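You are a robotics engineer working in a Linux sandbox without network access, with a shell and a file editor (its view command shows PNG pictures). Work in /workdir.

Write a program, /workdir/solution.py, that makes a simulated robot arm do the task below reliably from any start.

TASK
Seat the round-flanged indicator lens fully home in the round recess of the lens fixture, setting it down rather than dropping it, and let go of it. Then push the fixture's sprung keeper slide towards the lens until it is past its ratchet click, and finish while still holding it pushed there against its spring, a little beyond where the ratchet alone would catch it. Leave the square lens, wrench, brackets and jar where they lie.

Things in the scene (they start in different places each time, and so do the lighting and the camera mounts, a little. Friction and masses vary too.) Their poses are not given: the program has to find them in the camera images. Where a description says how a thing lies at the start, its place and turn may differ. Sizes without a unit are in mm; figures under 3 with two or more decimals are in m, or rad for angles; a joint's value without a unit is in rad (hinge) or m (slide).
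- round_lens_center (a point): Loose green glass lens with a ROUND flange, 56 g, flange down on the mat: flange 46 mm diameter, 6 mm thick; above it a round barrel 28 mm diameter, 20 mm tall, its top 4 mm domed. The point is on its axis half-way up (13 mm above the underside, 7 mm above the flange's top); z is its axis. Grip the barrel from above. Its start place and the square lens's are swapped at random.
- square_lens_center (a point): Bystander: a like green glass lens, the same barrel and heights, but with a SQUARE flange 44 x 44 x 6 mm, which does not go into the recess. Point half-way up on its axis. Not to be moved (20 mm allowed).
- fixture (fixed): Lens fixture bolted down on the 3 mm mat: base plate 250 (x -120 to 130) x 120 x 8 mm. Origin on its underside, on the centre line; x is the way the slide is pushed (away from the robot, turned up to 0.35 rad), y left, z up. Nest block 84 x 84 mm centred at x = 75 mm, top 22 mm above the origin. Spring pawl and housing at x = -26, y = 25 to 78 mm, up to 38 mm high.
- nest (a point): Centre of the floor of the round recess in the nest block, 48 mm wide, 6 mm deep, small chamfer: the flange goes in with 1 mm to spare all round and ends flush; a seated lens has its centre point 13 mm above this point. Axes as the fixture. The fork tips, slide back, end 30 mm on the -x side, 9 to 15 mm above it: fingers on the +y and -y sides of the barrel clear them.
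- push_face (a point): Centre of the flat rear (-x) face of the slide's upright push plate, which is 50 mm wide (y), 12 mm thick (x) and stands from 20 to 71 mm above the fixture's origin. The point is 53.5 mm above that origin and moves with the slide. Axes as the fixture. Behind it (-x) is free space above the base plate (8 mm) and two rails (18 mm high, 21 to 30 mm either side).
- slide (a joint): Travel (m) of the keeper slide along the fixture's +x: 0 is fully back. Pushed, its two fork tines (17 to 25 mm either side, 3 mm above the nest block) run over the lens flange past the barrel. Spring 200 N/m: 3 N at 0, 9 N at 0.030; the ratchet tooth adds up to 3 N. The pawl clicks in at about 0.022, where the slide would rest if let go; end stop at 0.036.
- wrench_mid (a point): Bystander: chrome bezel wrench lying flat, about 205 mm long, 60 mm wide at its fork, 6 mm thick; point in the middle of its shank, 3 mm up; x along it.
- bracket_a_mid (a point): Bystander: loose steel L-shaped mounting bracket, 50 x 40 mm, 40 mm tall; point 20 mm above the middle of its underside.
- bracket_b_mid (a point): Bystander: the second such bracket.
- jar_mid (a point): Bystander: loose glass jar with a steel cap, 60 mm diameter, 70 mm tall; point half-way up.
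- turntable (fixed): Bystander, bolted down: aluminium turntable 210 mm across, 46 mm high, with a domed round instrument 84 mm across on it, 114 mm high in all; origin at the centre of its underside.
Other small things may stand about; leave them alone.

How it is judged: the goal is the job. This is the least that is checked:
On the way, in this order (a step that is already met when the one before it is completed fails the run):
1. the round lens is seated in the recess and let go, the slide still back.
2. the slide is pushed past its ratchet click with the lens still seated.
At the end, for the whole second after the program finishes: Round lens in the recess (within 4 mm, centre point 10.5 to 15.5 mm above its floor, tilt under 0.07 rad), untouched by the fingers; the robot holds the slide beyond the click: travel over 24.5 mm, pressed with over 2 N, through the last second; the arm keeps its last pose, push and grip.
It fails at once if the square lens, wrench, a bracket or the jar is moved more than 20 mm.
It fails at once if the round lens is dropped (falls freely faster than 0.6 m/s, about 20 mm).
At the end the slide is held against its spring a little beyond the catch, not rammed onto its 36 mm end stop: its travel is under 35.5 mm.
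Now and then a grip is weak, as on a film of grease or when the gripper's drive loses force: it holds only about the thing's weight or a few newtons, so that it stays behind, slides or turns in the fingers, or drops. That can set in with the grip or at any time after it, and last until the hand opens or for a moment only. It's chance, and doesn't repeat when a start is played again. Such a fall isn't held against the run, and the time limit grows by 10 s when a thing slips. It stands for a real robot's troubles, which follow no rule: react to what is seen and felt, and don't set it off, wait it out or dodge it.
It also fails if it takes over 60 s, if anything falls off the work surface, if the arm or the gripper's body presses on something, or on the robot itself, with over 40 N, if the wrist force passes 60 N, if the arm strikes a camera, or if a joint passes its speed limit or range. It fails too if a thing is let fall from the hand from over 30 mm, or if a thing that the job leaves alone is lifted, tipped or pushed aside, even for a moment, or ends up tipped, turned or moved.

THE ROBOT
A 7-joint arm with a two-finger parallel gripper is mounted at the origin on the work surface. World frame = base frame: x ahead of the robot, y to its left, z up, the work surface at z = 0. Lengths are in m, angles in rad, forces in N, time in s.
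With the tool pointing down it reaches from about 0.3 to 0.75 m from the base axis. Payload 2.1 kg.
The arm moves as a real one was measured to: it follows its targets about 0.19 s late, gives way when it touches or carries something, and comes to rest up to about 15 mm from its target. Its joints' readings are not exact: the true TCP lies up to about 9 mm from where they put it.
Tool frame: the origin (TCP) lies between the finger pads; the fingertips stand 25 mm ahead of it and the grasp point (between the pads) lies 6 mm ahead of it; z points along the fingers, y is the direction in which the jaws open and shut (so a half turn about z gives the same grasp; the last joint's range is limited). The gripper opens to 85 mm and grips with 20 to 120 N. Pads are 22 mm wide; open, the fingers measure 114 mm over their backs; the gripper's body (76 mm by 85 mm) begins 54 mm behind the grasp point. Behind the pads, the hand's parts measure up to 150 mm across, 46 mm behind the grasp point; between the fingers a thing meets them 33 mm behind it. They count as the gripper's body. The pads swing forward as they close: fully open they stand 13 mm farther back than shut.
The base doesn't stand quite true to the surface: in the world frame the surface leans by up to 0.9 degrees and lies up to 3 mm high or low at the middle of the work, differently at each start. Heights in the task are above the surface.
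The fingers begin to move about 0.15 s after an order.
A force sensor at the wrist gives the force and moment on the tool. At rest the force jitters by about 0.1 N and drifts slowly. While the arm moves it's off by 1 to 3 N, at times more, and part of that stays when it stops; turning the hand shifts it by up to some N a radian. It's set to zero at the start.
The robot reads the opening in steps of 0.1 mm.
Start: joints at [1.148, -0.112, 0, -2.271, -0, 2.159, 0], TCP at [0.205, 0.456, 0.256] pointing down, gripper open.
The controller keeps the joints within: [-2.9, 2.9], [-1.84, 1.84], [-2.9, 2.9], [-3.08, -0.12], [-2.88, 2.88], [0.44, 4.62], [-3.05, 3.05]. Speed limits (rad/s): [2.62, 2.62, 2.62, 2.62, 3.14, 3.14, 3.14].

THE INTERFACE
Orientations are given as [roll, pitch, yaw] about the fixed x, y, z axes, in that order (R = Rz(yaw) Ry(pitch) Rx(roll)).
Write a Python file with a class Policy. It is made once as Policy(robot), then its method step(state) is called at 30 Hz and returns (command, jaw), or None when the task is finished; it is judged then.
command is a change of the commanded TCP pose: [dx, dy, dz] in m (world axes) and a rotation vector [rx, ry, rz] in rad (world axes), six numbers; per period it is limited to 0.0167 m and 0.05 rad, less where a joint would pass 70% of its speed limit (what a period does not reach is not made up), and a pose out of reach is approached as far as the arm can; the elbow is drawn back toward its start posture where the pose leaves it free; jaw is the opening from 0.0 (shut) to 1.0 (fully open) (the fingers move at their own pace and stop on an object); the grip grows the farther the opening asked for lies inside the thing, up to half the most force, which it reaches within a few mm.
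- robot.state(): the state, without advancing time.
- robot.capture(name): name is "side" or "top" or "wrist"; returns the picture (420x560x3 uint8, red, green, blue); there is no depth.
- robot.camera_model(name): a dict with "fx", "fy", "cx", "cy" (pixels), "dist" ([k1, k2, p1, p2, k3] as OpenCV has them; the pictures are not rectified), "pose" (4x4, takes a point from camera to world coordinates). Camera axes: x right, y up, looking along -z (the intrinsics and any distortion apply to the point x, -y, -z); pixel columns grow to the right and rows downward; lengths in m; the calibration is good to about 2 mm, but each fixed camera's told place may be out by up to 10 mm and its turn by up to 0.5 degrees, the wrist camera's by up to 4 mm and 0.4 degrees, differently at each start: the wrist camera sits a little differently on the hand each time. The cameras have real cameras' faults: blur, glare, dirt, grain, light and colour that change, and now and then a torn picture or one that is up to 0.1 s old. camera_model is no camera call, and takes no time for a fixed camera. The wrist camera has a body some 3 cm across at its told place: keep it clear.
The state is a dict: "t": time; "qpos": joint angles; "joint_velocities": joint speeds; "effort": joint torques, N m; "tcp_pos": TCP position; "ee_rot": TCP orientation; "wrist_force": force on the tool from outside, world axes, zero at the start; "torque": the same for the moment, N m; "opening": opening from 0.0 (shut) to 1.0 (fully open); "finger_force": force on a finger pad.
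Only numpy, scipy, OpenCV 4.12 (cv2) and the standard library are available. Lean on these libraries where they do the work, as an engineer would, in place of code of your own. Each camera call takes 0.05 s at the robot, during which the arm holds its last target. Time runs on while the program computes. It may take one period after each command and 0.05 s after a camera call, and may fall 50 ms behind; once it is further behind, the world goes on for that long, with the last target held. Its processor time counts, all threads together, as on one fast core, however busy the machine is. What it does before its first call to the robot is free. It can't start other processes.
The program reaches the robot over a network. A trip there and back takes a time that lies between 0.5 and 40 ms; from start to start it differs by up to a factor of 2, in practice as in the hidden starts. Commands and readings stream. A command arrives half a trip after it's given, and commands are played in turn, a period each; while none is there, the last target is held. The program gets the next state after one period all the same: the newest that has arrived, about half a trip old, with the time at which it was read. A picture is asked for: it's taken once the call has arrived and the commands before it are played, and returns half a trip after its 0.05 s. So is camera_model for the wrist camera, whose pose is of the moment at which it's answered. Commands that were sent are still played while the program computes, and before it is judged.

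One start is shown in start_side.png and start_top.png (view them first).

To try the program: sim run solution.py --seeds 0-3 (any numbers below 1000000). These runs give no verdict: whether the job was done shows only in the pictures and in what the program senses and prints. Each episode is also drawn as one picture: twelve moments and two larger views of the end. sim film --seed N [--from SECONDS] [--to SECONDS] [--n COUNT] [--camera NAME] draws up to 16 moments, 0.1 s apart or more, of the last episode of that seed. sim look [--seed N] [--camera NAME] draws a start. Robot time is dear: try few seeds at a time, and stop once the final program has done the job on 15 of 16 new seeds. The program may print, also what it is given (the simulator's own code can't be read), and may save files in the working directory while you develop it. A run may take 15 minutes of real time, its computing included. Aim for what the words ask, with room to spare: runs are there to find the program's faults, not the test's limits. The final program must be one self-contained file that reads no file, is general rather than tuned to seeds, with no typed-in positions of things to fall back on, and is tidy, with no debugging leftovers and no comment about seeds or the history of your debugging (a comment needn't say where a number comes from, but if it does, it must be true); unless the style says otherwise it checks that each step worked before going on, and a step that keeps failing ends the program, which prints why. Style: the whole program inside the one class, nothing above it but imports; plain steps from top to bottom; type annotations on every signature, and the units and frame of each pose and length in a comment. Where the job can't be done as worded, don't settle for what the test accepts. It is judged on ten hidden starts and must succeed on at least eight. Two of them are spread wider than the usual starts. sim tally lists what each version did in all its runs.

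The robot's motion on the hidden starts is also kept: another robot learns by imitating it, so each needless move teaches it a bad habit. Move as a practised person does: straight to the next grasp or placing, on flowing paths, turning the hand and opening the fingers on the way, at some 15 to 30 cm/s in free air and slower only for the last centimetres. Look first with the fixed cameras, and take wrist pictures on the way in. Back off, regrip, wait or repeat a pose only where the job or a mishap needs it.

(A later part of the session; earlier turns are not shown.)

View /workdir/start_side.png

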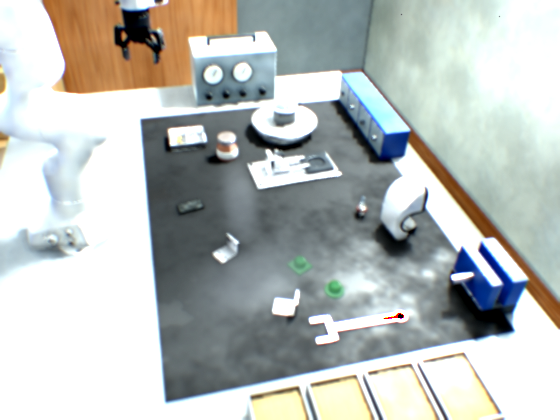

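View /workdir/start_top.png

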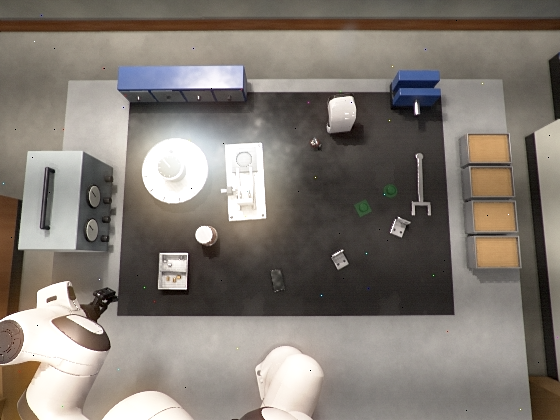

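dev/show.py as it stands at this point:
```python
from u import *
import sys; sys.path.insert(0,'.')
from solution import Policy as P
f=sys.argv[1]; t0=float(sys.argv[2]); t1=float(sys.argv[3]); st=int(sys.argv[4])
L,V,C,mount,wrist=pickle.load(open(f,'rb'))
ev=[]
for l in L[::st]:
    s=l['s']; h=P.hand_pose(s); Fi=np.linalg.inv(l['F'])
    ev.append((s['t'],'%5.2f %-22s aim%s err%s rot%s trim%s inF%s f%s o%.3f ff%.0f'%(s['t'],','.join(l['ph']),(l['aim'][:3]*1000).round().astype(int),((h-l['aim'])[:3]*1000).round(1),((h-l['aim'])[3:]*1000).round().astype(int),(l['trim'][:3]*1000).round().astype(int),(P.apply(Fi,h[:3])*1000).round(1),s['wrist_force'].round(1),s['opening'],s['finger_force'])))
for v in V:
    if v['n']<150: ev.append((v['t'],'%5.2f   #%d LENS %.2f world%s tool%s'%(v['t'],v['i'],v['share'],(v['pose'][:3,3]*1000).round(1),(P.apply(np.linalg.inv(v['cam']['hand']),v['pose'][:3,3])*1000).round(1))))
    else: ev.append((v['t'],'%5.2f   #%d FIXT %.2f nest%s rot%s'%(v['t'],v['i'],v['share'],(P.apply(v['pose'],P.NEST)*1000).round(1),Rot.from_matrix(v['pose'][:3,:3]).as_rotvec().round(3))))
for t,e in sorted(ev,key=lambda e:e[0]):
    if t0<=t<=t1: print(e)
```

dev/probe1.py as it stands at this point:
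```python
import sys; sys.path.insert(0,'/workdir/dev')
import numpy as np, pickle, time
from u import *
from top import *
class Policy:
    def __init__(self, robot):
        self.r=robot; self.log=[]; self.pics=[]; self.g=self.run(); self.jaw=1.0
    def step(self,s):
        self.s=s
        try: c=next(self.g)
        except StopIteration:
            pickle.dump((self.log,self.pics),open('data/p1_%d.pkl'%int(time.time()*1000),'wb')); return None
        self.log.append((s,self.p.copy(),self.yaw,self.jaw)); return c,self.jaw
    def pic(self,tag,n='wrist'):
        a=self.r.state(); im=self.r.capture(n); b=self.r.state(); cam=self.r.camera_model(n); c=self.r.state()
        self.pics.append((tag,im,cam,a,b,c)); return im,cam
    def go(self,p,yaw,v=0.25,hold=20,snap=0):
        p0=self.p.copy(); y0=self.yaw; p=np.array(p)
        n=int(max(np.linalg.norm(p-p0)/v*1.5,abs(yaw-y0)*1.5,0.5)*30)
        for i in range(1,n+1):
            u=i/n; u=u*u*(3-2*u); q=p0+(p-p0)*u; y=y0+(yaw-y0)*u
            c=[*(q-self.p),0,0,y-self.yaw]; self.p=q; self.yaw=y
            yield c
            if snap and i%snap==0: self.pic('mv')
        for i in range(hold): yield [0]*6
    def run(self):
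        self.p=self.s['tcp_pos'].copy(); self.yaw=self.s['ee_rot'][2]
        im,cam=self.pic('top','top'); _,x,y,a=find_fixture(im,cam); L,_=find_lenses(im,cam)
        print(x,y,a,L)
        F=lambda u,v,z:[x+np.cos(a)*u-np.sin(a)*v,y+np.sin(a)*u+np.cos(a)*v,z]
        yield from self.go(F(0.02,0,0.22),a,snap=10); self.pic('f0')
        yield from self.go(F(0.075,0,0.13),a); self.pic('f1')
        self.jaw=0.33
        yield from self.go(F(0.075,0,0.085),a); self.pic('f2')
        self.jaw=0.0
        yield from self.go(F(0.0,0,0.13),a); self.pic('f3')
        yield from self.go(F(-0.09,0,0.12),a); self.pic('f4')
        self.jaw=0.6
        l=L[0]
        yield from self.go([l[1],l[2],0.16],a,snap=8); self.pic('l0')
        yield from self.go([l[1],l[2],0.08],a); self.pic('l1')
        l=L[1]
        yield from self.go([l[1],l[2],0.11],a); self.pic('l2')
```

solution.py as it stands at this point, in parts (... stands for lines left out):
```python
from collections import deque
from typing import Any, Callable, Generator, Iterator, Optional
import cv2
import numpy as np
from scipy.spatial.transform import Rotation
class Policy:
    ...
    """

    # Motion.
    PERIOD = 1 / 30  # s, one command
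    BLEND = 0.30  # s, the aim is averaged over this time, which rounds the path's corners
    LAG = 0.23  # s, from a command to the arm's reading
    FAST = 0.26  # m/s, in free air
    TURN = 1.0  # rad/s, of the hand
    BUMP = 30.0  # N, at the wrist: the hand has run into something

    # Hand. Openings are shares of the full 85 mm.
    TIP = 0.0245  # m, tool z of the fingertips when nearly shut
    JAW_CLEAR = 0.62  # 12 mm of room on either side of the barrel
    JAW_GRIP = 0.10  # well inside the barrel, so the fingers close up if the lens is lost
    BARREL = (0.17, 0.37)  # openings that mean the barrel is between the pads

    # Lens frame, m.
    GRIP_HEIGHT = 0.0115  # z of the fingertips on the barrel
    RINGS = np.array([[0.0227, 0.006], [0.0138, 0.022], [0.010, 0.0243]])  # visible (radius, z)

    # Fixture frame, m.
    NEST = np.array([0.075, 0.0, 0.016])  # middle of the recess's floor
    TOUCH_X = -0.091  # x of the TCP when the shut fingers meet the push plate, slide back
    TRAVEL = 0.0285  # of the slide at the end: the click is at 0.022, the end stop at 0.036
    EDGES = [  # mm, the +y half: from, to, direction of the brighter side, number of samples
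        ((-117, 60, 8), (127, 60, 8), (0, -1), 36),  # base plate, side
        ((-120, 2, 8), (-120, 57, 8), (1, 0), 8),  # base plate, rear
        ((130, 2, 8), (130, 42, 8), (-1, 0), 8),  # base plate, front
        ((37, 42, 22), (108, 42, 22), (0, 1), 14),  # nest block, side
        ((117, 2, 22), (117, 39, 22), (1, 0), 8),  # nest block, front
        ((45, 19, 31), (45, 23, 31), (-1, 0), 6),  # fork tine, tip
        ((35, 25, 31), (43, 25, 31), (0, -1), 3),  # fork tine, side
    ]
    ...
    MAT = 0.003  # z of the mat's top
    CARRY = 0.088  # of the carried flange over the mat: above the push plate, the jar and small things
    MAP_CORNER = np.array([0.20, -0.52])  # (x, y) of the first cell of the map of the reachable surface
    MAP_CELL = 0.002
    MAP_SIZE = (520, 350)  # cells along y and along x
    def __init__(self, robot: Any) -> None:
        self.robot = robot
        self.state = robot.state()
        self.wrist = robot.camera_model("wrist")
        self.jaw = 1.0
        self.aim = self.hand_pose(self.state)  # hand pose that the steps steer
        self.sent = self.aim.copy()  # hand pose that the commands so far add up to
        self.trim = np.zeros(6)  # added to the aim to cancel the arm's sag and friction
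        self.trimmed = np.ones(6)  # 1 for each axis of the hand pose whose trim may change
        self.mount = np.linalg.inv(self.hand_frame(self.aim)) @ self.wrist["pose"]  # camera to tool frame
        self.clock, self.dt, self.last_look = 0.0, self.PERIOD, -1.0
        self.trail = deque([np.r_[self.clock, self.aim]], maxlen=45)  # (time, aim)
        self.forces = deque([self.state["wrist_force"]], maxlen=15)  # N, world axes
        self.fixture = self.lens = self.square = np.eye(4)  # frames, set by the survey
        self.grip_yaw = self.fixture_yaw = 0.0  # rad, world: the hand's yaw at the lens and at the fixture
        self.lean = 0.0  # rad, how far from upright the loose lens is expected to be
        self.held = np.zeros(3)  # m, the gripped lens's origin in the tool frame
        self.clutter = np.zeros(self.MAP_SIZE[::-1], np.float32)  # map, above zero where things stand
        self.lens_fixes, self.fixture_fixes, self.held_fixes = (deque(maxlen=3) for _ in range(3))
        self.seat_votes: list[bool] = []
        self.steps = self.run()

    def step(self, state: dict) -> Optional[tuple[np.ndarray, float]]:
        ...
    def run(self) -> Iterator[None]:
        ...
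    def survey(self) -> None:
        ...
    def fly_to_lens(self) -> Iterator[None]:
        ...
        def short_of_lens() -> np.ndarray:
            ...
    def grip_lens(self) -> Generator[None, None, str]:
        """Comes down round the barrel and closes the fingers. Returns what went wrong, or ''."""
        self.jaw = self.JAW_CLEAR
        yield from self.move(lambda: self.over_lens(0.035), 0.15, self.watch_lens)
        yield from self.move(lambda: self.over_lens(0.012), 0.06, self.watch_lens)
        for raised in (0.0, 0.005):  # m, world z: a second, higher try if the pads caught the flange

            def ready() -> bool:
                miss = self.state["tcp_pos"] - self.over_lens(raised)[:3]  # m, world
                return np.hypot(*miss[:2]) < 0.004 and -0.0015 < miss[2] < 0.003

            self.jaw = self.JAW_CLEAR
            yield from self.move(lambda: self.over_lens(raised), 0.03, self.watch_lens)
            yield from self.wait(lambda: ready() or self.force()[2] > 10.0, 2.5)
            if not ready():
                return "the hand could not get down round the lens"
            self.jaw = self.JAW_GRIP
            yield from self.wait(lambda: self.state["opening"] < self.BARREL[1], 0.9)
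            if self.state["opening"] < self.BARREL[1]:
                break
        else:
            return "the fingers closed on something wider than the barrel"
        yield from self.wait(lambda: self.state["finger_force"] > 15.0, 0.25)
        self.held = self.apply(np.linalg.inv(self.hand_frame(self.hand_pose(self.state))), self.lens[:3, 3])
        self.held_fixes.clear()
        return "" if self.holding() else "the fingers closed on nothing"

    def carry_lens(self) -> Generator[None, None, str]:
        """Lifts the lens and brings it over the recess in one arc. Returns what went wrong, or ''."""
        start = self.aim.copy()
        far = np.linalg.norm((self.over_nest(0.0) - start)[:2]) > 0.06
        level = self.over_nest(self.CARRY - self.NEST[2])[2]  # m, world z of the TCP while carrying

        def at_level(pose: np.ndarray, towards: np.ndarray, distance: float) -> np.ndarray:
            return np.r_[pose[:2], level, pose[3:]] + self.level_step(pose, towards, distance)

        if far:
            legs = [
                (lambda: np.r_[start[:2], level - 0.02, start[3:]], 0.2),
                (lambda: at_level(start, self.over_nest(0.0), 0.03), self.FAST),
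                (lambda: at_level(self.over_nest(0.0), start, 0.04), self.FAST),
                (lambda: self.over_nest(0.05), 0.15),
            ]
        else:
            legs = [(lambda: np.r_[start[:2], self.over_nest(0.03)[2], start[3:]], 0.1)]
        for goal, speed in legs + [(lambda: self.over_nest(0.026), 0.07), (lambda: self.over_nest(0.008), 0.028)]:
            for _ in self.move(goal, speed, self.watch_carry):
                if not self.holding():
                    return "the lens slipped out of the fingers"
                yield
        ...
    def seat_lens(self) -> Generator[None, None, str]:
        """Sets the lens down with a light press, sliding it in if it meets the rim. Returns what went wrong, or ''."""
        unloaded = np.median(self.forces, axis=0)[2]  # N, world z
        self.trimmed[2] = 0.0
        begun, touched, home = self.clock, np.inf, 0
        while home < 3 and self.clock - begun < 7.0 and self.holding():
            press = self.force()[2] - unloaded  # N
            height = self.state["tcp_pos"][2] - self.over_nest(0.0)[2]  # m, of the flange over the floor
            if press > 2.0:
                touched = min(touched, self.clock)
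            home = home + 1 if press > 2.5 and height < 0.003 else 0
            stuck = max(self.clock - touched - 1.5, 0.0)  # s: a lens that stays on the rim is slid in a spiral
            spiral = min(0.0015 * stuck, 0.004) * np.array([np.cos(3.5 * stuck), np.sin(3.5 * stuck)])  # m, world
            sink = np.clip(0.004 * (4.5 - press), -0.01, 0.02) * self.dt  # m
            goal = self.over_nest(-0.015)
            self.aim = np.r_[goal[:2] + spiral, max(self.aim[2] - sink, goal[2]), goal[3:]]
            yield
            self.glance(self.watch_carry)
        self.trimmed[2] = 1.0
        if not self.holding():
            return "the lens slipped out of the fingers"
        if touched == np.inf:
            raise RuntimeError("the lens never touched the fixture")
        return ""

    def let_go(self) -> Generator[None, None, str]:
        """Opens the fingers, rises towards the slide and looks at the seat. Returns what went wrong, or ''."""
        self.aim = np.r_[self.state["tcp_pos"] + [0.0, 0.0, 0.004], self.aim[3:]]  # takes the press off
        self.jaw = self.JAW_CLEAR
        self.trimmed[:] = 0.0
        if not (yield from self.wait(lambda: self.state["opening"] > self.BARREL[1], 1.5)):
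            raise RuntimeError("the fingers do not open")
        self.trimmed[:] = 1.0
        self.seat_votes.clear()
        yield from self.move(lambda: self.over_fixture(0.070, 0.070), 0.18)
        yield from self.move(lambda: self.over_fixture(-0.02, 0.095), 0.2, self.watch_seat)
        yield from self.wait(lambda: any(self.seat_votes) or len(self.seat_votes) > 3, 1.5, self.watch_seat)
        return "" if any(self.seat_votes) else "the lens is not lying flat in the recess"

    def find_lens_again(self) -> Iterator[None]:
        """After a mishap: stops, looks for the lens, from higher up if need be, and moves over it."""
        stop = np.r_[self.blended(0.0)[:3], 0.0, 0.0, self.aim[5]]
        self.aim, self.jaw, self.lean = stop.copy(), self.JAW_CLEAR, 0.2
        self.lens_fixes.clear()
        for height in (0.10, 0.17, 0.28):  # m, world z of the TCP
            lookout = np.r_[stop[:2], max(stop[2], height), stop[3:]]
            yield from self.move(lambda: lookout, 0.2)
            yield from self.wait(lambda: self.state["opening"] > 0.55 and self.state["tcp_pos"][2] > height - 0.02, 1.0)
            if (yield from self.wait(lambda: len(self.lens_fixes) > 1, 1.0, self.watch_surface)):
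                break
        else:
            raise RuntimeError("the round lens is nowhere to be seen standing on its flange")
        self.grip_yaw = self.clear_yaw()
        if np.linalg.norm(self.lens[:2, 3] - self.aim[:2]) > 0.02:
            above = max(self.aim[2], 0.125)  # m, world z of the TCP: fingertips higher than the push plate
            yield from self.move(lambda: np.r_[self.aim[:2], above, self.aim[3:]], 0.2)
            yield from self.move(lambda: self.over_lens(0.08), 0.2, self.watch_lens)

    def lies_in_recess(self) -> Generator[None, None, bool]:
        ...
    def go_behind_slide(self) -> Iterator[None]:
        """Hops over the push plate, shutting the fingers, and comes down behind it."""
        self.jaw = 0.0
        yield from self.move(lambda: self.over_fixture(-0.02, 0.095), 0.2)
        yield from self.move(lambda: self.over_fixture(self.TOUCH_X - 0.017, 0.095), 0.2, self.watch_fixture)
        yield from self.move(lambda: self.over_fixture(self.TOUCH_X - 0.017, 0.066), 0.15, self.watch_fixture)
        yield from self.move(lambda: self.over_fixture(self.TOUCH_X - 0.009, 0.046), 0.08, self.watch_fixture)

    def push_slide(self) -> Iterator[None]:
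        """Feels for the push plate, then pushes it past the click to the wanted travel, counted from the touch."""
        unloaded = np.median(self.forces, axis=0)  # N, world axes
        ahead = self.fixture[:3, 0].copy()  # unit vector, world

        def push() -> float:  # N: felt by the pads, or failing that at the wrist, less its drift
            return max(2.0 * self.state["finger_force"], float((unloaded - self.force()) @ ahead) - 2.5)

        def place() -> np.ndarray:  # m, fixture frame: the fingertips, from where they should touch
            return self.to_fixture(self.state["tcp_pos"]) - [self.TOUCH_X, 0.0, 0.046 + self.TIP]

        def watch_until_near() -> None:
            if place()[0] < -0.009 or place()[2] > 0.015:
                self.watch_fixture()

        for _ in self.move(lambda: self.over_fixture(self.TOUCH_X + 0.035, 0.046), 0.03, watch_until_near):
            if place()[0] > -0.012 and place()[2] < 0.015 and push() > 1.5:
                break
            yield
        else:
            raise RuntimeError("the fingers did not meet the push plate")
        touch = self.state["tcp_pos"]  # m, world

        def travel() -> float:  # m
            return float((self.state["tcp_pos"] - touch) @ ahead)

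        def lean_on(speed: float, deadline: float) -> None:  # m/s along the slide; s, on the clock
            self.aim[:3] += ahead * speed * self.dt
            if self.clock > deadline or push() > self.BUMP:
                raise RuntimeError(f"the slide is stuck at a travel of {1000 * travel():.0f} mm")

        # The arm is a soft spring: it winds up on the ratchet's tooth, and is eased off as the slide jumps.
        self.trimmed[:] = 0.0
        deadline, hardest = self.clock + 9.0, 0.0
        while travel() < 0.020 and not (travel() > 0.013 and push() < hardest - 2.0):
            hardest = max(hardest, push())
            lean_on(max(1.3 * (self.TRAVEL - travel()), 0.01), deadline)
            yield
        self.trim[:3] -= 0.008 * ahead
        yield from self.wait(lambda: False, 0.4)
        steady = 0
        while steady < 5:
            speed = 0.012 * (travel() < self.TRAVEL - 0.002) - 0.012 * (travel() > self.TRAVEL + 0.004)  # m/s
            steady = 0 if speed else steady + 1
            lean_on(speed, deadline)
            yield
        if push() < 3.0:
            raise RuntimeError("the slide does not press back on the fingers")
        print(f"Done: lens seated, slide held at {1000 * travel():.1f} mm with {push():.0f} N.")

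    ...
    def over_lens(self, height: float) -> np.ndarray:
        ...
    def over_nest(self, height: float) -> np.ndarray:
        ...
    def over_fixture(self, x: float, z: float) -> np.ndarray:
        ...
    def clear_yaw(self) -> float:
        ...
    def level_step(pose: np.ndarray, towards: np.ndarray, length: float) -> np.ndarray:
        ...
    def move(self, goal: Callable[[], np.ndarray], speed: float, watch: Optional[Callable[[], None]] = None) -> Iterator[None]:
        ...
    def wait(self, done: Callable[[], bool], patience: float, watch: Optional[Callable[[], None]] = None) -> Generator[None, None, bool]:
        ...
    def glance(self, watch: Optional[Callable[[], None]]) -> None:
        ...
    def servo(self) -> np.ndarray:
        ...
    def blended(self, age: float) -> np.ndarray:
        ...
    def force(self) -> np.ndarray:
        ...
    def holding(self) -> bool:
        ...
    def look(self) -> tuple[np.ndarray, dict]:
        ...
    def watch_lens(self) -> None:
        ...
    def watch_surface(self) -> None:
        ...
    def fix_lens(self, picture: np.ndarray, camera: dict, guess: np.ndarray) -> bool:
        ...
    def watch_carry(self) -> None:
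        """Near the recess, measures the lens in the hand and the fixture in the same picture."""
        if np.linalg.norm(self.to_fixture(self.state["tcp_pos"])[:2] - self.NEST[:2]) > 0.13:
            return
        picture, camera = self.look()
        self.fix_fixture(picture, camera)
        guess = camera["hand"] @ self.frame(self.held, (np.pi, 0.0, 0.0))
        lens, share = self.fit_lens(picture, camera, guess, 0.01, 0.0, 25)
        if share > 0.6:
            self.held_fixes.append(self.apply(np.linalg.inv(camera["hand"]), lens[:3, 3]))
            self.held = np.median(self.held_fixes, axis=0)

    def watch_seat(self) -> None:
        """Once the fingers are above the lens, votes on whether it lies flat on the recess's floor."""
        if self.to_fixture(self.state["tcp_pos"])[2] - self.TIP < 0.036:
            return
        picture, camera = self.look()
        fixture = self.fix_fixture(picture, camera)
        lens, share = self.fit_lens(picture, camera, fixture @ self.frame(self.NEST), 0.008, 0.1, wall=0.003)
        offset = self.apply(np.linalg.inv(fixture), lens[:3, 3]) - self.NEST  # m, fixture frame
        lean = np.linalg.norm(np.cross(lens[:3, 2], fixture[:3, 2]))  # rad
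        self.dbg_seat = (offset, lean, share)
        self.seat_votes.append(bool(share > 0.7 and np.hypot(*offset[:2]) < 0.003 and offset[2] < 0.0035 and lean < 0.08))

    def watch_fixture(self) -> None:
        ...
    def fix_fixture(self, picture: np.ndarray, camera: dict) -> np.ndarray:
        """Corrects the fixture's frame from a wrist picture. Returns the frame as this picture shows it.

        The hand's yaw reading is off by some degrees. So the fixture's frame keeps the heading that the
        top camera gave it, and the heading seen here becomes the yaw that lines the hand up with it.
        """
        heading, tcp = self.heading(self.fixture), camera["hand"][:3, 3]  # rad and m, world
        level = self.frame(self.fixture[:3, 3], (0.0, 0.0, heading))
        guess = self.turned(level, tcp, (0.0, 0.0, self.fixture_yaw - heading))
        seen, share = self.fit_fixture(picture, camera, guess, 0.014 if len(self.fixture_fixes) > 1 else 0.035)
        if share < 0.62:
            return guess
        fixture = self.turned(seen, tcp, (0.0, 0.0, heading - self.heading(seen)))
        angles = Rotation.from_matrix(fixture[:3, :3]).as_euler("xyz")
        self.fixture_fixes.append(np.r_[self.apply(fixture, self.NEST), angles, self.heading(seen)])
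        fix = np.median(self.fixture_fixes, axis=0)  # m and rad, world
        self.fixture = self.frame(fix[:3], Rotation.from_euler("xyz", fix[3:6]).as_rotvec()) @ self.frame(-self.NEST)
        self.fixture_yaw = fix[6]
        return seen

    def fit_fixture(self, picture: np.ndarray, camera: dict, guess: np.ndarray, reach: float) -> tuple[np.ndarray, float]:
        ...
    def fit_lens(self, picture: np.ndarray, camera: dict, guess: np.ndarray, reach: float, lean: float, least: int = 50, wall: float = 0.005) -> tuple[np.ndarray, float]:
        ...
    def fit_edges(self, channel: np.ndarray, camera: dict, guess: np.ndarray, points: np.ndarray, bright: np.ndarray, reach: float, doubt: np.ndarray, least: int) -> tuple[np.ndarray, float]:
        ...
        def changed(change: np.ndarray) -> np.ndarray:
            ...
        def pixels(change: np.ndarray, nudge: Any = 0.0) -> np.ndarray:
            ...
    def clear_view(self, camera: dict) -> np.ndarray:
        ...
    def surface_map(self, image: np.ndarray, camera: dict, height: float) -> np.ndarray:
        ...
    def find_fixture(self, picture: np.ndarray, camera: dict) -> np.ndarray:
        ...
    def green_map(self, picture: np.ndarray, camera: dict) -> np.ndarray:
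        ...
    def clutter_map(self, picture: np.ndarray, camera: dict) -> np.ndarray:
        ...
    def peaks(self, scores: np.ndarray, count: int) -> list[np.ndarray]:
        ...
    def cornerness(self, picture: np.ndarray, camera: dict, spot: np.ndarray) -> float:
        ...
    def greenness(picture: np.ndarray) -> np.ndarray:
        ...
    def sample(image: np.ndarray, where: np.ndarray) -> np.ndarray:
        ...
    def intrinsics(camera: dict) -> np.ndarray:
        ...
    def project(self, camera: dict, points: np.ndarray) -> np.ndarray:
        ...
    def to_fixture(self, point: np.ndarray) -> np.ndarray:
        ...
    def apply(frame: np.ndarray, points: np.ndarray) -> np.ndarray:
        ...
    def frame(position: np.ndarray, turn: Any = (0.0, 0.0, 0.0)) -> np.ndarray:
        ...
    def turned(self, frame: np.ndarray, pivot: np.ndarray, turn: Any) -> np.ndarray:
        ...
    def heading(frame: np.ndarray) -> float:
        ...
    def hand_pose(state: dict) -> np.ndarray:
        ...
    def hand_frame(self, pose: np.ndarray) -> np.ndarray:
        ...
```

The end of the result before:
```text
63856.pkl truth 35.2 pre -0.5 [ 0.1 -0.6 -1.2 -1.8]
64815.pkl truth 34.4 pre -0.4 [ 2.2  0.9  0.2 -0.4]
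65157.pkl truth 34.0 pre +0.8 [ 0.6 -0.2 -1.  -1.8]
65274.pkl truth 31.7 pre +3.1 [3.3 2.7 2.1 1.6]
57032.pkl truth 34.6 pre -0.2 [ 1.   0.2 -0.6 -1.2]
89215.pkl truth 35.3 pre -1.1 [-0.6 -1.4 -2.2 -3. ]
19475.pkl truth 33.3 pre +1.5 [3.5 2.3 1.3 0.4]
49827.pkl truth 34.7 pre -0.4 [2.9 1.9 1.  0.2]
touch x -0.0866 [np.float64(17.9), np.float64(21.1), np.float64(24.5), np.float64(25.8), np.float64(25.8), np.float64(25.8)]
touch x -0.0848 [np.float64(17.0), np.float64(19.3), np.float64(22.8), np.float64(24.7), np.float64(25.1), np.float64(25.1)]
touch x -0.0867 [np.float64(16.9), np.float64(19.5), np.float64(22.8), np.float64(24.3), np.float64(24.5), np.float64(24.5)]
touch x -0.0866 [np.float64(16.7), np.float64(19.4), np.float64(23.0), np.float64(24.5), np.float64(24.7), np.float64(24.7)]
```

```bash
cd /workdir; mv data/r_* data/old/; python3 - <<'E'
s=open('solution.py').read()
def rep(a,b):
    global s
    assert s.count(a)==1,(s.count(a),a); s=s.replace(a,b)
def between(a,b,new):
    global s
    i=s.index(a); j=s.index(b,i); s=s[:i]+new+s[j:]
rep("TOUCH_X = -0.091","TOUCH_X = -0.088")
rep("TURN = 1.0 ","TURN = 1.2 ")
rep("self.trim[:3] -= 0.008 * ahead","self.trim[:3] -= 0.0045 * ahead")
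rep("self.TOUCH_X - 0.017, 0.095","self.TOUCH_X - 0.019, 0.095")
rep("self.TOUCH_X - 0.017, 0.066","self.TOUCH_X - 0.019, 0.066")
rep("self.TOUCH_X - 0.009, 0.046","self.TOUCH_X - 0.010, 0.046")
rep("""        self.held = np.zeros(3)  # m, the gripped lens's origin in the tool frame
""","""        self.held = np.zeros(3)  # m, the gripped lens's origin in the tool frame
        self.grip_depth = 0.0  # m, its tool z at the moment of the grip
        self.fixture_reach = 0.035  # m, how far from its frame the wrist camera seeks the fixture
""")
rep("""        self.held_fixes.clear()
""","""        self.grip_depth = self.held[2]
        self.held_fixes.clear()
""")
between("        guess = camera[\"hand\"] @ self.frame(self.held","    def watch_seat",'''        guess = camera["hand"] @ self.frame(self.held, (np.pi, 0.0, 0.0))
        lens, share = self.fit_lens(picture, camera, guess, 0.01, 0.0, least=25, wall=0.0035)
        if share > 0.6:
            # The picture gives the direction well but the distance only roughly, so the depth stays
            # as it was at the grip unless the lens has clearly slid in the fingers.
            eye = self.mount[:3, 3]  # m, tool frame
            seen = self.apply(np.linalg.inv(camera["hand"]), lens[:3, 3])  # m, tool frame
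            depth = np.clip(self.grip_depth, seen[2] - 0.0013, seen[2] + 0.0013)  # m, tool z
            self.held_fixes.append(eye + (seen - eye) * (depth - eye[2]) / (seen - eye)[2])
            self.held = np.median(self.held_fixes, axis=0)

''')
rep("""guess, 0.014 if len(self.fixture_fixes) > 1 else 0.035)
        if share < 0.62:""","""guess, self.fixture_reach)
        self.fixture_reach = 0.014 if share > 0.8 else 0.03
        if share < 0.65:""")
rep("self.NEST[:2]) > 0.13:","self.NEST[:2]) > 0.115:")
between("        def at_level","        else:\n            legs",'''        def at_level(pose: np.ndarray, towards: np.ndarray, distance: float) -> np.ndarray:
            turn = 0.8 * pose[3:] + 0.2 * towards[3:]  # rad, world
            return np.r_[pose[:2], level, turn] + self.level_step(pose, towards, distance)

        if far:
            legs = [
                (lambda: np.r_[start[:2], level - 0.02, start[3:]], 0.2),
                (lambda: at_level(start, self.over_nest(0.0), 0.03), self.FAST),
                (lambda: at_level(self.over_nest(0.0), start, 0.04), self.FAST),
                (lambda: self.over_nest(0.05), 0.15),
            ]
''')
rep("""                touched = min(touched, self.clock)
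""","""                touched = min(touched, self.clock)
                self.trimmed[:2] = 1.8  # on the rim, friction has to be overcome too
""")
rep("""        self.trimmed[2] = 1.0
""","""        self.trimmed[:] = 1.0
""")
rep("# 1 for each axis of the hand pose whose trim may change","# how briskly the trim may change, per axis of the hand pose")
open('solution.py','w').write(s)
E
cat > dev/fault.py <<'E'
# Test harness only: makes the lens fall at a chosen moment, to exercise the recovery.
import sys; sys.path.insert(0,'/workdir/dev')
import numpy as np, logged
MODE=open('/workdir/dev/mode').read().strip()
class Policy(logged.Policy):
    t0=None
    def over_nest(self,h):
        p=super().over_nest(h)
        if MODE.startswith('bias') and not getattr(self,'once',0): p[:2]+=eval(MODE[4:])
        return p
    def find_lens_again(self):
        self.once=1
        yield from super().find_lens_again()
        print('  found',(self.to_fixture(self.lens[:3,3])*1e3).round(1),self.lens[:2,2],'t %.1f'%self.state['t'])
    def step(self,s):
        r=super().step(s)
        if r is None: return r
        ph=self.phase(); X=self.to_fixture(s['tcp_pos']); d=np.linalg.norm(X[:2]-self.NEST[:2])
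        if self.t0 is None and ph and ph[0].startswith('carry'):
            if MODE=='stay' or (MODE=='mid' and d<.24) or (MODE=='edge' and d<.13) or (MODE=='nest' and d<.012): self.t0=s['t']
        if self.t0 is not None and s['t']-self.t0<(.6 if MODE=='stay' else .2): return r[0],.37
        return r
E
for m in "stay 5" "mid 6" "nest 7"; do set -- $m; echo $1 > dev/mode; sim run dev/fault.py --seeds $2; done
```

```text
seed 5: ran (20.1 s, 0.11 s of it while the program computed)
  peaks (forces smoothed over 0.04 s; joint_speed as a share of its limit): {'wrist_N': 14.01, 'joint_speed': 0.27}
  printed:
    At 6.4 s the lens slipped out of the fingers.
      found [ -28.3 -378.7    1.4] [0. 0.] t 7.7
      seated in 1.1 s [ 0.9 -0.   0.8 -3.4  1.  -4.8] held [-0.7 -1.2 35.5] yaw -0.00 twist 0.055
      seat [ 1.3 -0.1  0.7] 0.029 1.0 True
      seat [0.7 0.1 1.6] 0.002 1.0 True
    Done: lens seated, slide held at 27.6 mm with 9 N.
    /workdir/data/r_1799214868704.pkl
seed 5 drawn, picture: /workdir/pics/film_15_5.png
1 run
seed 6: ran (19.82 s)
  peaks (forces smoothed over 0.04 s; joint_speed as a share of its limit): {'wrist_N': 14.28, 'joint_speed': 0.26}
  printed:
    At 7.1 s the lens slipped out of the fingers.
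      found [  28.7 -135.6    1.2] [0. 0.] t 8.5
      seated in 1.1 s [ 0.8 -0.3  0.7 -0.8  1.3 -1.5] held [ 0.  -1.  35.9] yaw 0.03 twist 0.047
      seat [ 1.1 -0.3  0.6] 0.034 0.97 True
      seat [ 0.6 -0.2  1.5] 0.031 0.96 True
    Done: lens seated, slide held at 27.3 mm with 8 N.
    /workdir/data/r_1799214908220.pkl
seed 6 drawn, picture: /workdir/pics/film_16_6.png
1 run
seed 7: ran (15.24 s, 0.05 s of it while the program computed)
  peaks (forces smoothed over 0.04 s; joint_speed as a share of its limit): {'wrist_N': 14.31, 'joint_speed': 0.31}
  printed:
    At 8.4 s the lens slipped out of the fingers.
      found [75.1 -0.1 15.8] [0. 0.] t 9.2
      seat [-0.5  0.6  1. ] 0.033 1.0 True
      seat [-0.5  0.6  1.1] 0.032 1.0 True
    Done: lens seated, slide held at 26.9 mm with 9 N.
    /workdir/data/r_1799214937391.pkl
seed 7 drawn, picture: /workdir/pics/film_17_7.png
1 run
```

```bash
cd /workdir; sed -i 's/TRAVEL = 0.0285 /TRAVEL = 0.0295 /; s/self.trim\[:3\] -= 0.0045/self.trim[:3] -= 0.0035/; s/self.TRAVEL + 0.004)/self.TRAVEL + 0.003)/' solution.py; for m in "edge 8" "bias[0,.004] 9" "bias[-.009,0] 10"; do set -f; set -- $m; echo $1 > dev/mode; sim run dev/fault.py --seeds $2; done
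```

```text
seed 8: ran (21.32 s, 0.12 s of it while the program computed)
  peaks (forces smoothed over 0.04 s; joint_speed as a share of its limit): {'wrist_N': 14.02, 'joint_speed': 0.32}
  printed:
    At 7.4 s the lens slipped out of the fingers.
      found [ 128.9 -140.    -1.2] [0. 0.] t 9.3
      seated in 1.7 s [ 1.5 -0.2 -3.2 -1.2 -2.   1. ] held [ 0.   1.7 34. ] yaw 0.04 twist 0.046
      seat [ 1.  -0.5  0.5] 0.044 1.0 True
      seat [ 0.7 -0.5  1. ] 0.03 1.0 True
    Done: lens seated, slide held at 28.6 mm with 9 N.
    /workdir/data/r_1799214995893.pkl
seed 8 drawn, picture: /workdir/pics/film_18_8.png
1 run
seed 9: ran (18.88 s, 0.05 s of it while the program computed)
  peaks (forces smoothed over 0.04 s; joint_speed as a share of its limit): {'wrist_N': 14.63, 'joint_speed': 0.26}
  printed:
      seated in 4.8 s [ 0.5 -2.1  0.3 -4.5  4.6  2.4] held [-2.  -1.5 34.5] yaw -0.00 twist 0.054
      seat [0.8 1.2 0.2] 0.024 1.0 True
      seat [ 0.9  1.2 -0. ] 0.029 1.0 True
    Done: lens seated, slide held at 28.2 mm with 9 N.
    /workdir/data/r_1799215034671.pkl
seed 9 drawn, picture: /workdir/pics/film_19_9.png
1 run
seed 10: ran (28.1 s, 0.13 s of it while the program computed)
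  peaks (forces smoothed over 0.04 s; joint_speed as a share of its limit): {'wrist_N': 14.01, 'joint_speed': 0.31}
  printed:
      seated in 7.0 s [0.1 2.7 6.1 3.4 0.1 2.9] held [-2.1  2.8 33.4] yaw 0.60 twist 0.053
      seat [-8.4 -9.   6.5] 0.023 0.95 False
      seat [-8.5 -8.9  6.4] 0.024 0.99 False
      seat [-8.8 -8.9  6.4] 0.031 0.96 False
      seat [-6.8 -9.5  4. ] 0.054 0.96 False
    At 16.1 s the lens is not lying flat in the recess.
      found [70.5 -3.6 20.3] [0. 0.] t 17.1
      seat [-7.8 -9.1  5.5] 0.039 0.97 False
      seat [-8.4 -8.9  6.1] 0.014 1.0 False
      seated in 1.5 s [ 1.4  0.5 -0.7  1.1  1.7 -0.8] held [-0.2  2.8 35.7] yaw 0.05 twist 0.053
      seat [1.  0.7 0.4] 0.044 1.0 True
      seat [0.9 0.7 0.4] 0.031 1.0 True
    Done: lens seated, slide held at 28.9 mm with 9 N.
    /workdir/data/r_1799215086925.pkl
seed 10 drawn, picture: /workdir/pics/film_20_10.png
1 run
```

```bash
cd /workdir; f(){ python3 dev/show.py "$@" | sed 's/trim/t/; s/ rot\[[^]]*\] t/ t/' | cut -c1-150; }; f data/r_1799214995893.pkl 7.2 16 6
python3 - <<'E'
s=open('solution.py').read()
a="""            raise RuntimeError("the round lens is nowhere to be seen standing on its flange")
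"""
s=s.replace(a,a+"""        if self.lens[2, 2] == 1.0:
            self.lean = 0.0
""")
open('solution.py','w').write(s)
s=open('dev/fault.py').read()
s=s.replace("(MODE=='edge' and d<.13)","(MODE.startswith('d') and d<float(MODE[1:]))")
open('dev/fault.py','w').write(s)
E
for m in "d.095 12" "d.05 14"; do set -- $m; echo $1 > dev/mode; sim run dev/fault.py --seeds $2; done
```

```text
 7.34   #15 FIXT 0.93 nest[694.1 168.4  20.7] rot[-0.019 -0.018  0.238]
 7.34   #15 LENS 0.14 world[683.7 146.5  82.8] tool[-1.4  7.2 34.2]
 7.44 find_lens_again:13,find_lens_again:254,wait:388 aim[697 170 100] err[-5.2 -5.8  4.3] t[ 6  1 -2] inF[72.6 -4.1 99.5] f[-2.4  3.5 -0.6] o0.099 ff
 7.64 find_lens_again:13,find_lens_again:254,wait:388 aim[697 170 100] err[  0.4  -0.3 -10. ] t[ 7  1 -1] inF[78.9  0.5 85.2] f[-1.8  3.8 -0.8] o0.256
 7.84 find_lens_again:13,find_lens_again:255,wait:388 aim[697 170 100] err[ 3.7  0.6 -8.2] t[6 1 2] inF[82.4  0.7 87. ] f[-2.2  3.4  0.3] o0.604 ff0
 7.93   #16 LENS 0.52 world[775.2  40.9   7.7] tool[ 40.5 144.2  85.5]
 7.93   #16 LENS 0.58 world[776.5  40.2   4.8] tool[ 41.6 145.2  88.4]
 7.93   #16 LENS 0.18 world[630.4 150.9  35.4] tool[-74.1   3.1  57.7]
 7.98   #16 LENS 0.06 world[609.2 198.2  15.8] tool[-83.5 -47.9  77.3]
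 8.15 find_lens_again:13,find_lens_again:255,wait:388 aim[697 170 100] err[ 6.2  1.3 -3. ] t[2 0 4] inF[85.   0.7 92.2] f[-1.7  2.4  0.2] o0.619 ff0
 8.22   #17 LENS 0.82 world[774.8  41.6   7.3] tool[ 38.8 143.4  89.6]
 8.22   #17 LENS 0.80 world[775.4  41.1   6.2] tool[ 39.2 144.   90.7]
 8.45   #18 LENS 0.82 world[775.1  41.5   6.6] tool[ 39.9 143.5  90.8]
 8.45   #18 LENS 0.82 world[775.   41.5   6.7] tool[ 39.8 143.4  90.7]
 8.48 find_lens_again:13,find_lens_again:262,move:377 aim[697 170 125] err[  5.4   1.  -26.8] t[-3  0  6] inF[84.2  0.6 93.3] f[-1.5  3.1 -0.4] o0.619
 8.68   #19 LENS 0.86 world[775.5  41.1   6.3] tool[ 41.3 143.8  93.5]
 8.68   #19 LENS 0.86 world[775.4  41.2   6.4] tool[ 41.2 143.8  93.5]
 8.74 find_lens_again:13,find_lens_again:263,move:377 aim[724 126 124] err[-23.2  44.5 -18.9] t[-4 -1  7] inF[ 82.7   0.3 100.2] f[-2.   4.1 -0.4] o0.
 8.91   #20 LENS 1.00 world[775.   41.3   6.7] tool[ 41.8 141.  106.7]
 8.91   #20 LENS 1.00 world[775.2  41.1   6.5] tool[ 42.  141.2 106.8]
 9.01 find_lens_again:13,find_lens_again:263,move:377 aim[752  81 123] err[-45.6  73.2   0.8] t[-4 -1  7] inF[ 85.3 -17.4 118.7] f[-1.   2.8  0.6] o0.
 9.14   #21 LENS 0.99 world[775.4  39.5   4.1] tool[ 39.8 111.6 126. ]
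 9.14   #21 LENS 0.99 world[775.3  39.5   4.1] tool[ 39.8 111.6 126. ]
 9.28 grip_lens:153,move:377 aim[775  41 117] err[-48.8  65.1  15.3] t[-3 -2  7] inF[ 95.4 -68.6 126.6] f[-2.2  4.6  0.2] o0.619 ff0
 9.38   #22 LENS 0.94 world[772.3  38.7   2.9] tool[ 27.8  61.4 132.1]
 9.38   #22 LENS 0.94 world[772.4  38.7   2.9] tool[ 27.9  61.4 132.2]
 9.54 grip_lens:153,move:377 aim[773  39  78] err[-21.5  18.8  52.1] t[-1 -2  5] inF[ 110.7 -120.9  122.8] f[-2.9  4.4  0.8] o0.619 ff0
 9.61   #23 LENS 1.00 world[767.5  38.7   7.4] tool[ 10.8  14.4 122.4]
 9.61   #23 LENS 1.00 world[767.7  38.7   7. ] tool[ 11.   14.4 122.8]
 9.84   #24 LENS 1.00 world[766.   38.4   5.9] tool[  2.  -11.5 101.9]
 9.84   #24 LENS 1.00 world[765.9  38.4   6.2] tool[  1.8 -11.5 101.5]
 9.88 grip_lens:154,move:377 aim[770  39  61] err[-3.6 -9.  34.4] t[1 0 3] inF[ 118.9 -150.8   88.2] f[-0.9  2.3  1. ] o0.619 ff0
10.07   #25 LENS 1.00 world[766.5  38.7   5.7] tool[ 5.4 -6.6 71.7]
10.07   #25 LENS 1.00 world[766.2  38.6   6.4] tool[ 5.1 -6.6 71. ]
10.14 grip_lens:162,move:377 aim[766  39  53] err[-0.6 -2.  14.9] t[4 2 2] inF[ 119.2 -143.5   60.7] f[-1.   3.8  0.2] o0.619 ff0
10.31   #26 LENS 1.00 world[766.7  38.9   5. ] tool[ 1.5 -2.  58. ]
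10.31   #26 LENS 1.00 world[766.6  38.9   5.1] tool[ 1.3 -2.  57.8]
10.41 grip_lens:162,move:377 aim[766  39  45] err[ 2.4 -0.3 13. ] t[5 2 1] inF[ 122.3 -142.3   50.8] f[-1.4  3.7 -0.2] o0.619 ff0
10.50   #27 LENS 1.00 world[766.5  39.1   5.3] tool[-1.4 -2.2 52.1]
10.50   #27 LENS 1.00 world[766.5  39.1   5.3] tool[-1.4 -2.2 52. ]
10.67 grip_lens:163,wait:388 aim[766  39  41] err[ 1.2 -1.6  9.5] t[ 4  3 -1] inF[ 121.1 -143.    43.3] f[-1.2  3.8  0.9] o0.619 ff0
10.87 grip_lens:167,wait:388 aim[766  39  41] err[-0.4 -1.   3. ] t[ 3  3 -1] inF[ 119.6 -141.9   36.7] f[-1.3  2.9 -0.8] o0.619 ff0
11.07 grip_lens:167,wait:388 aim[766  39  41] err[-0.7  0.2 -0.6] t[ 4  3 -1] inF[ 119.5 -140.7   33.2] f[-1.5  2.9 -0.6] o0.579 ff0
11.27 carry_lens:201         aim[766  39  55] err[  0.2   0.4 -13.2] t[ 4  3 -1] inF[ 120.4 -140.6   33.9] f[-0.6  4.   0.9] o0.293 ff59
11.47 carry_lens:201         aim[766  39  95] err[  0.2   0.1 -53.5] t[ 4  3 -1] inF[ 120.4 -140.9   33.7] f[-1.6  3.3 -0.2] o0.293 ff59
11.67 carry_lens:201         aim[756  58 123] err[ 13.8 -18.8 -73.4] t[4 3 0] inF[ 123.5 -141.7   41.8] f[-0.3  3.1 -2.6] o0.318 ff10
11.87 carry_lens:201         aim[735  95 128] err[ 39.1 -54.1 -45.7] t[3 3 1] inF[ 128.6 -140.8   75. ] f[-1.5  2.8 -0.3] o0.318 ff10
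12.07 carry_lens:201         aim[714 133 128] err[ 56.  -75.8 -11.3] t[3 3 1] inF[ 128.1 -124.4  109.7] f[ 0.6  0.8 -1.3] o0.318 ff10
12.27   #28 FIXT 0.78 nest[691.2 163.8  18.2] rot[ 0.027 -0.005  0.222]
12.27   #28 LENS 0.98 world[754.1  85.6  90.7] tool[-0.2  1.8 35. ]
12.33 carry_lens:201         aim[697 164 109] err[ 41.2 -50.5  16.3] t[2 3 1] inF[108.3 -63.2 119.7] f[-2.4  6.4  1. ] o0.318 ff10
12.50   #29 FIXT 0.97 nest[693.1 166.   20.3] rot[-0.02  -0.016  0.23 ]
12.50   #29 LENS 0.98 world[726.4 133.5  87.3] tool[ 0.1  1.7 35.4]
12.60 carry_lens:201         aim[694 169  92] err[ 18.1 -14.3  22. ] t[0 3 2] inF[ 91.1 -17.4 109.5] f[-2.2  3.1 -1.6] o0.318 ff10
12.72   #30 FIXT 0.87 nest[694.9 166.8  21.1] rot[-0.02  -0.021  0.237]
12.72   #30 LENS 1.00 world[706.8 160.3  74.7] tool[-0.1  1.5 35.1]
12.86 carry_lens:201         aim[694 169  79] err[ 3.2  2.4 18.3] t[-1  2  3] inF[79.4  1.8 93. ] f[-0.6  2.5 -0.6] o0.318 ff10
12.96   #31 FIXT 0.86 nest[694.8 168.1  20.7] rot[-0.015 -0.016  0.241]
12.96   #31 LENS 1.00 world[695.1 171.3  59.6] tool[-0.2  1.4 34.9]
13.12 carry_lens:201         aim[694 169  72] err[-3.4  2.9 13.4] t[-1  1  3] inF[72.7  3.2 80.3] f[-0.9  3.2 -1.1] o0.318 ff10
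13.19   #32 FIXT 0.96 nest[694.7 168.8  20.9] rot[-0.012 -0.019  0.245]
13.19   #32 LENS 1.00 world[690.3 170.9  49. ] tool[-0.   1.5 35.6]
13.43   #33 FIXT 0.96 nest[694.4 168.9  20.7] rot[-0.011 -0.017  0.246]
13.43   #33 LENS 0.98 world[689.1 169.2  44.1] tool[-0.2  1.4 35.2]
13.46 carry_lens:201         aim[694 170  64] err[-4.6 -0.9 12.5] t[ 2 -1  1] inF[71.1  0.7 72.2] f[-1.6  3.1 -0.1] o0.318 ff10
13.66   #34 FIXT 0.96 nest[694.2 169.2  20.9] rot[-0.012 -0.02   0.246]
13.66   #34 LENS 1.00 world[689.5 167.1  35.9] tool[-0.3  1.4 35. ]
13.72 seat_lens:21,seat_lens:223 aim[694 170  60] err[-4.6 -1.9  6.7] t[5 0 1] inF[70.8 -0.2 61.9] f[-2.2  3.1 -1.2] o0.318 ff10
13.89   #35 FIXT 0.95 nest[694.2 169.3  20.8] rot[-0.012 -0.016  0.245]
13.89   #35 LENS 1.00 world[689.4 167.6  28.8] tool[-0.1  1.5 35.4]
13.99 seat_lens:21,seat_lens:223 aim[694 170  56] err[-3.4 -0.3  7. ] t[8 0 1] inF[72.2  1.3 57.9] f[-1.1  3.5 -0.5] o0.318 ff10
14.12   #36 FIXT 0.97 nest[694.1 169.1  20.8] rot[-0.013 -0.016  0.245]
14.12   #36 LENS 1.00 world[690.5 168.8  27.4] tool[-1.2  1.5 34.6]
14.26 seat_lens:21,seat_lens:223 aim[694 171  52] err[-0.5 -0.2  8.4] t[9 0 1] inF[75.   0.9 55.3] f[-1.1  3.2  0.7] o0.318 ff10
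14.36   #37 FIXT 0.97 nest[694.  169.1  20.7] rot[-0.013 -0.016  0.246]
14.36   #37 LENS 1.00 world[692.6 168.7  25.7] tool[-1.5  1.4 33.9]
14.53 seat_lens:21,seat_lens:223 aim[694 171  48] err[-0.4 -0.5  7.8] t[9 0 1] inF[75.6  0.7 51.4] f[-1.2  3.2  1. ] o0.318 ff10
14.58   #38 FIXT 0.96 nest[693.9 169.2  20.8] rot[-0.013 -0.015  0.246]
14.58   #38 LENS 1.00 world[694.1 168.6  21.7] tool[-0.2  1.7 34.5]
14.82   #39 FIXT 0.95 nest[693.9 169.2  20.8] rot[-0.013 -0.016  0.245]
14.82   #39 LENS 1.00 world[694.2 168.7  21.8] tool[-0.7  1.6 32.7]
14.85 seat_lens:21,seat_lens:223 aim[693 171  45] err[ 1.1 -0.4  8.7] t[9 1 1] inF[76.3  0.7 48.7] f[-1.7  2.9  0.3] o0.319 ff10
15.05   #40 FIXT 0.96 nest[693.9 169.2  20.9] rot[-0.013 -0.014  0.244]
15.05   #40 LENS 1.00 world[694.  168.7  22.3] tool[-1.1  1.6 29.4]
15.12 seat_lens:21,seat_lens:223 aim[693 171  42] err[ 1.5 -0.2  9.3] t[8 1 1] inF[76.7  0.8 46.8] f[-1.6  2.7  1.9] o0.321 ff9
15.32 let_go:237,wait:388    aim[695 171  56] err[ 0.  0. -4.] t[8 1 1] inF[76.7  0.8 46.8] f[-1.8  2.6  3. ] o0.321 ff9
15.52 let_go:241,move:377    aim[691 170  79] err[  3.5   1.1 -28.6] t[8 1 0] inF[76.4  1.1 45.9] f[-1.6  3.  -0.1] o0.591 ff0
15.72 let_go:242,move:377    aim[675 167 103] err[ 22.1   5.  -49. ] t[8 1 0] inF[79.2  1.2 48.8] f[-0.6  2.9 -0.7] o0.619 ff0
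15.94   #41 FIXT 0.98 nest[693.9 168.6  19.9] rot[-0.015 -0.007  0.245]
15.94   #41 LENS 1.00 world[695.  168.3  20.4] tool[-8.2  2.6 46.3]
15.97 let_go:242,move:377    aim[626 157 116] err[ 75.   15.8 -38.3] t[7 0 1] inF[83.4  1.3 72.7] f[-0.5  1.9 -1.8] o0.619 ff0
seed 12: ran (20.03 s)
  peaks (forces smoothed over 0.04 s; joint_speed as a share of its limit): {'wrist_N': 14.09, 'joint_speed': 0.28}
  printed:
    At 8.2 s the lens slipped out of the fingers.
      found [ 84.8 -35.2  21. ] [0. 0.] t 9.3
      seated in 1.2 s [ 1.3  0.6 -0.2  2.9  3.3 -4.2] held [-2.5  0.7 35.8] yaw 0.04 twist 0.050
      seat [-0.4  1.4  4.4] 0.058 0.91 False
      seat [1.  0.8 0.5] 0.006 1.0 True
    Done: lens seated, slide held at 29.3 mm with 9 N.
    /workdir/data/r_1799215128189.pkl
seed 12 drawn, picture: /workdir/pics/film_21_12.png
1 run
seed 14: ran (19.13 s, 0.07 s of it while the program computed)
  peaks (forces smoothed over 0.04 s; joint_speed as a share of its limit): {'wrist_N': 13.95, 'joint_speed': 0.31}
  printed:
    At 7.2 s the lens slipped out of the fingers.
      found [95.1  5.6 19.4] [0. 0.] t 8.3
      seated in 1.6 s [ 1.1 -0.  -0.9 -0.7 -1.2  0.7] held [-0.7 -0.5 35.9] yaw 0.03 twist 0.038
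      seat [ 1.2 -0.6 -0.3] 0.029 0.97 True
      seat [ 0.8 -0.3  0.2] 0.038 0.97 True
    Done: lens seated, slide held at 29.0 mm with 9 N.
    /workdir/data/r_1799215157646.pkl
seed 14 drawn, picture: /workdir/pics/film_22_14.png
1 run
```

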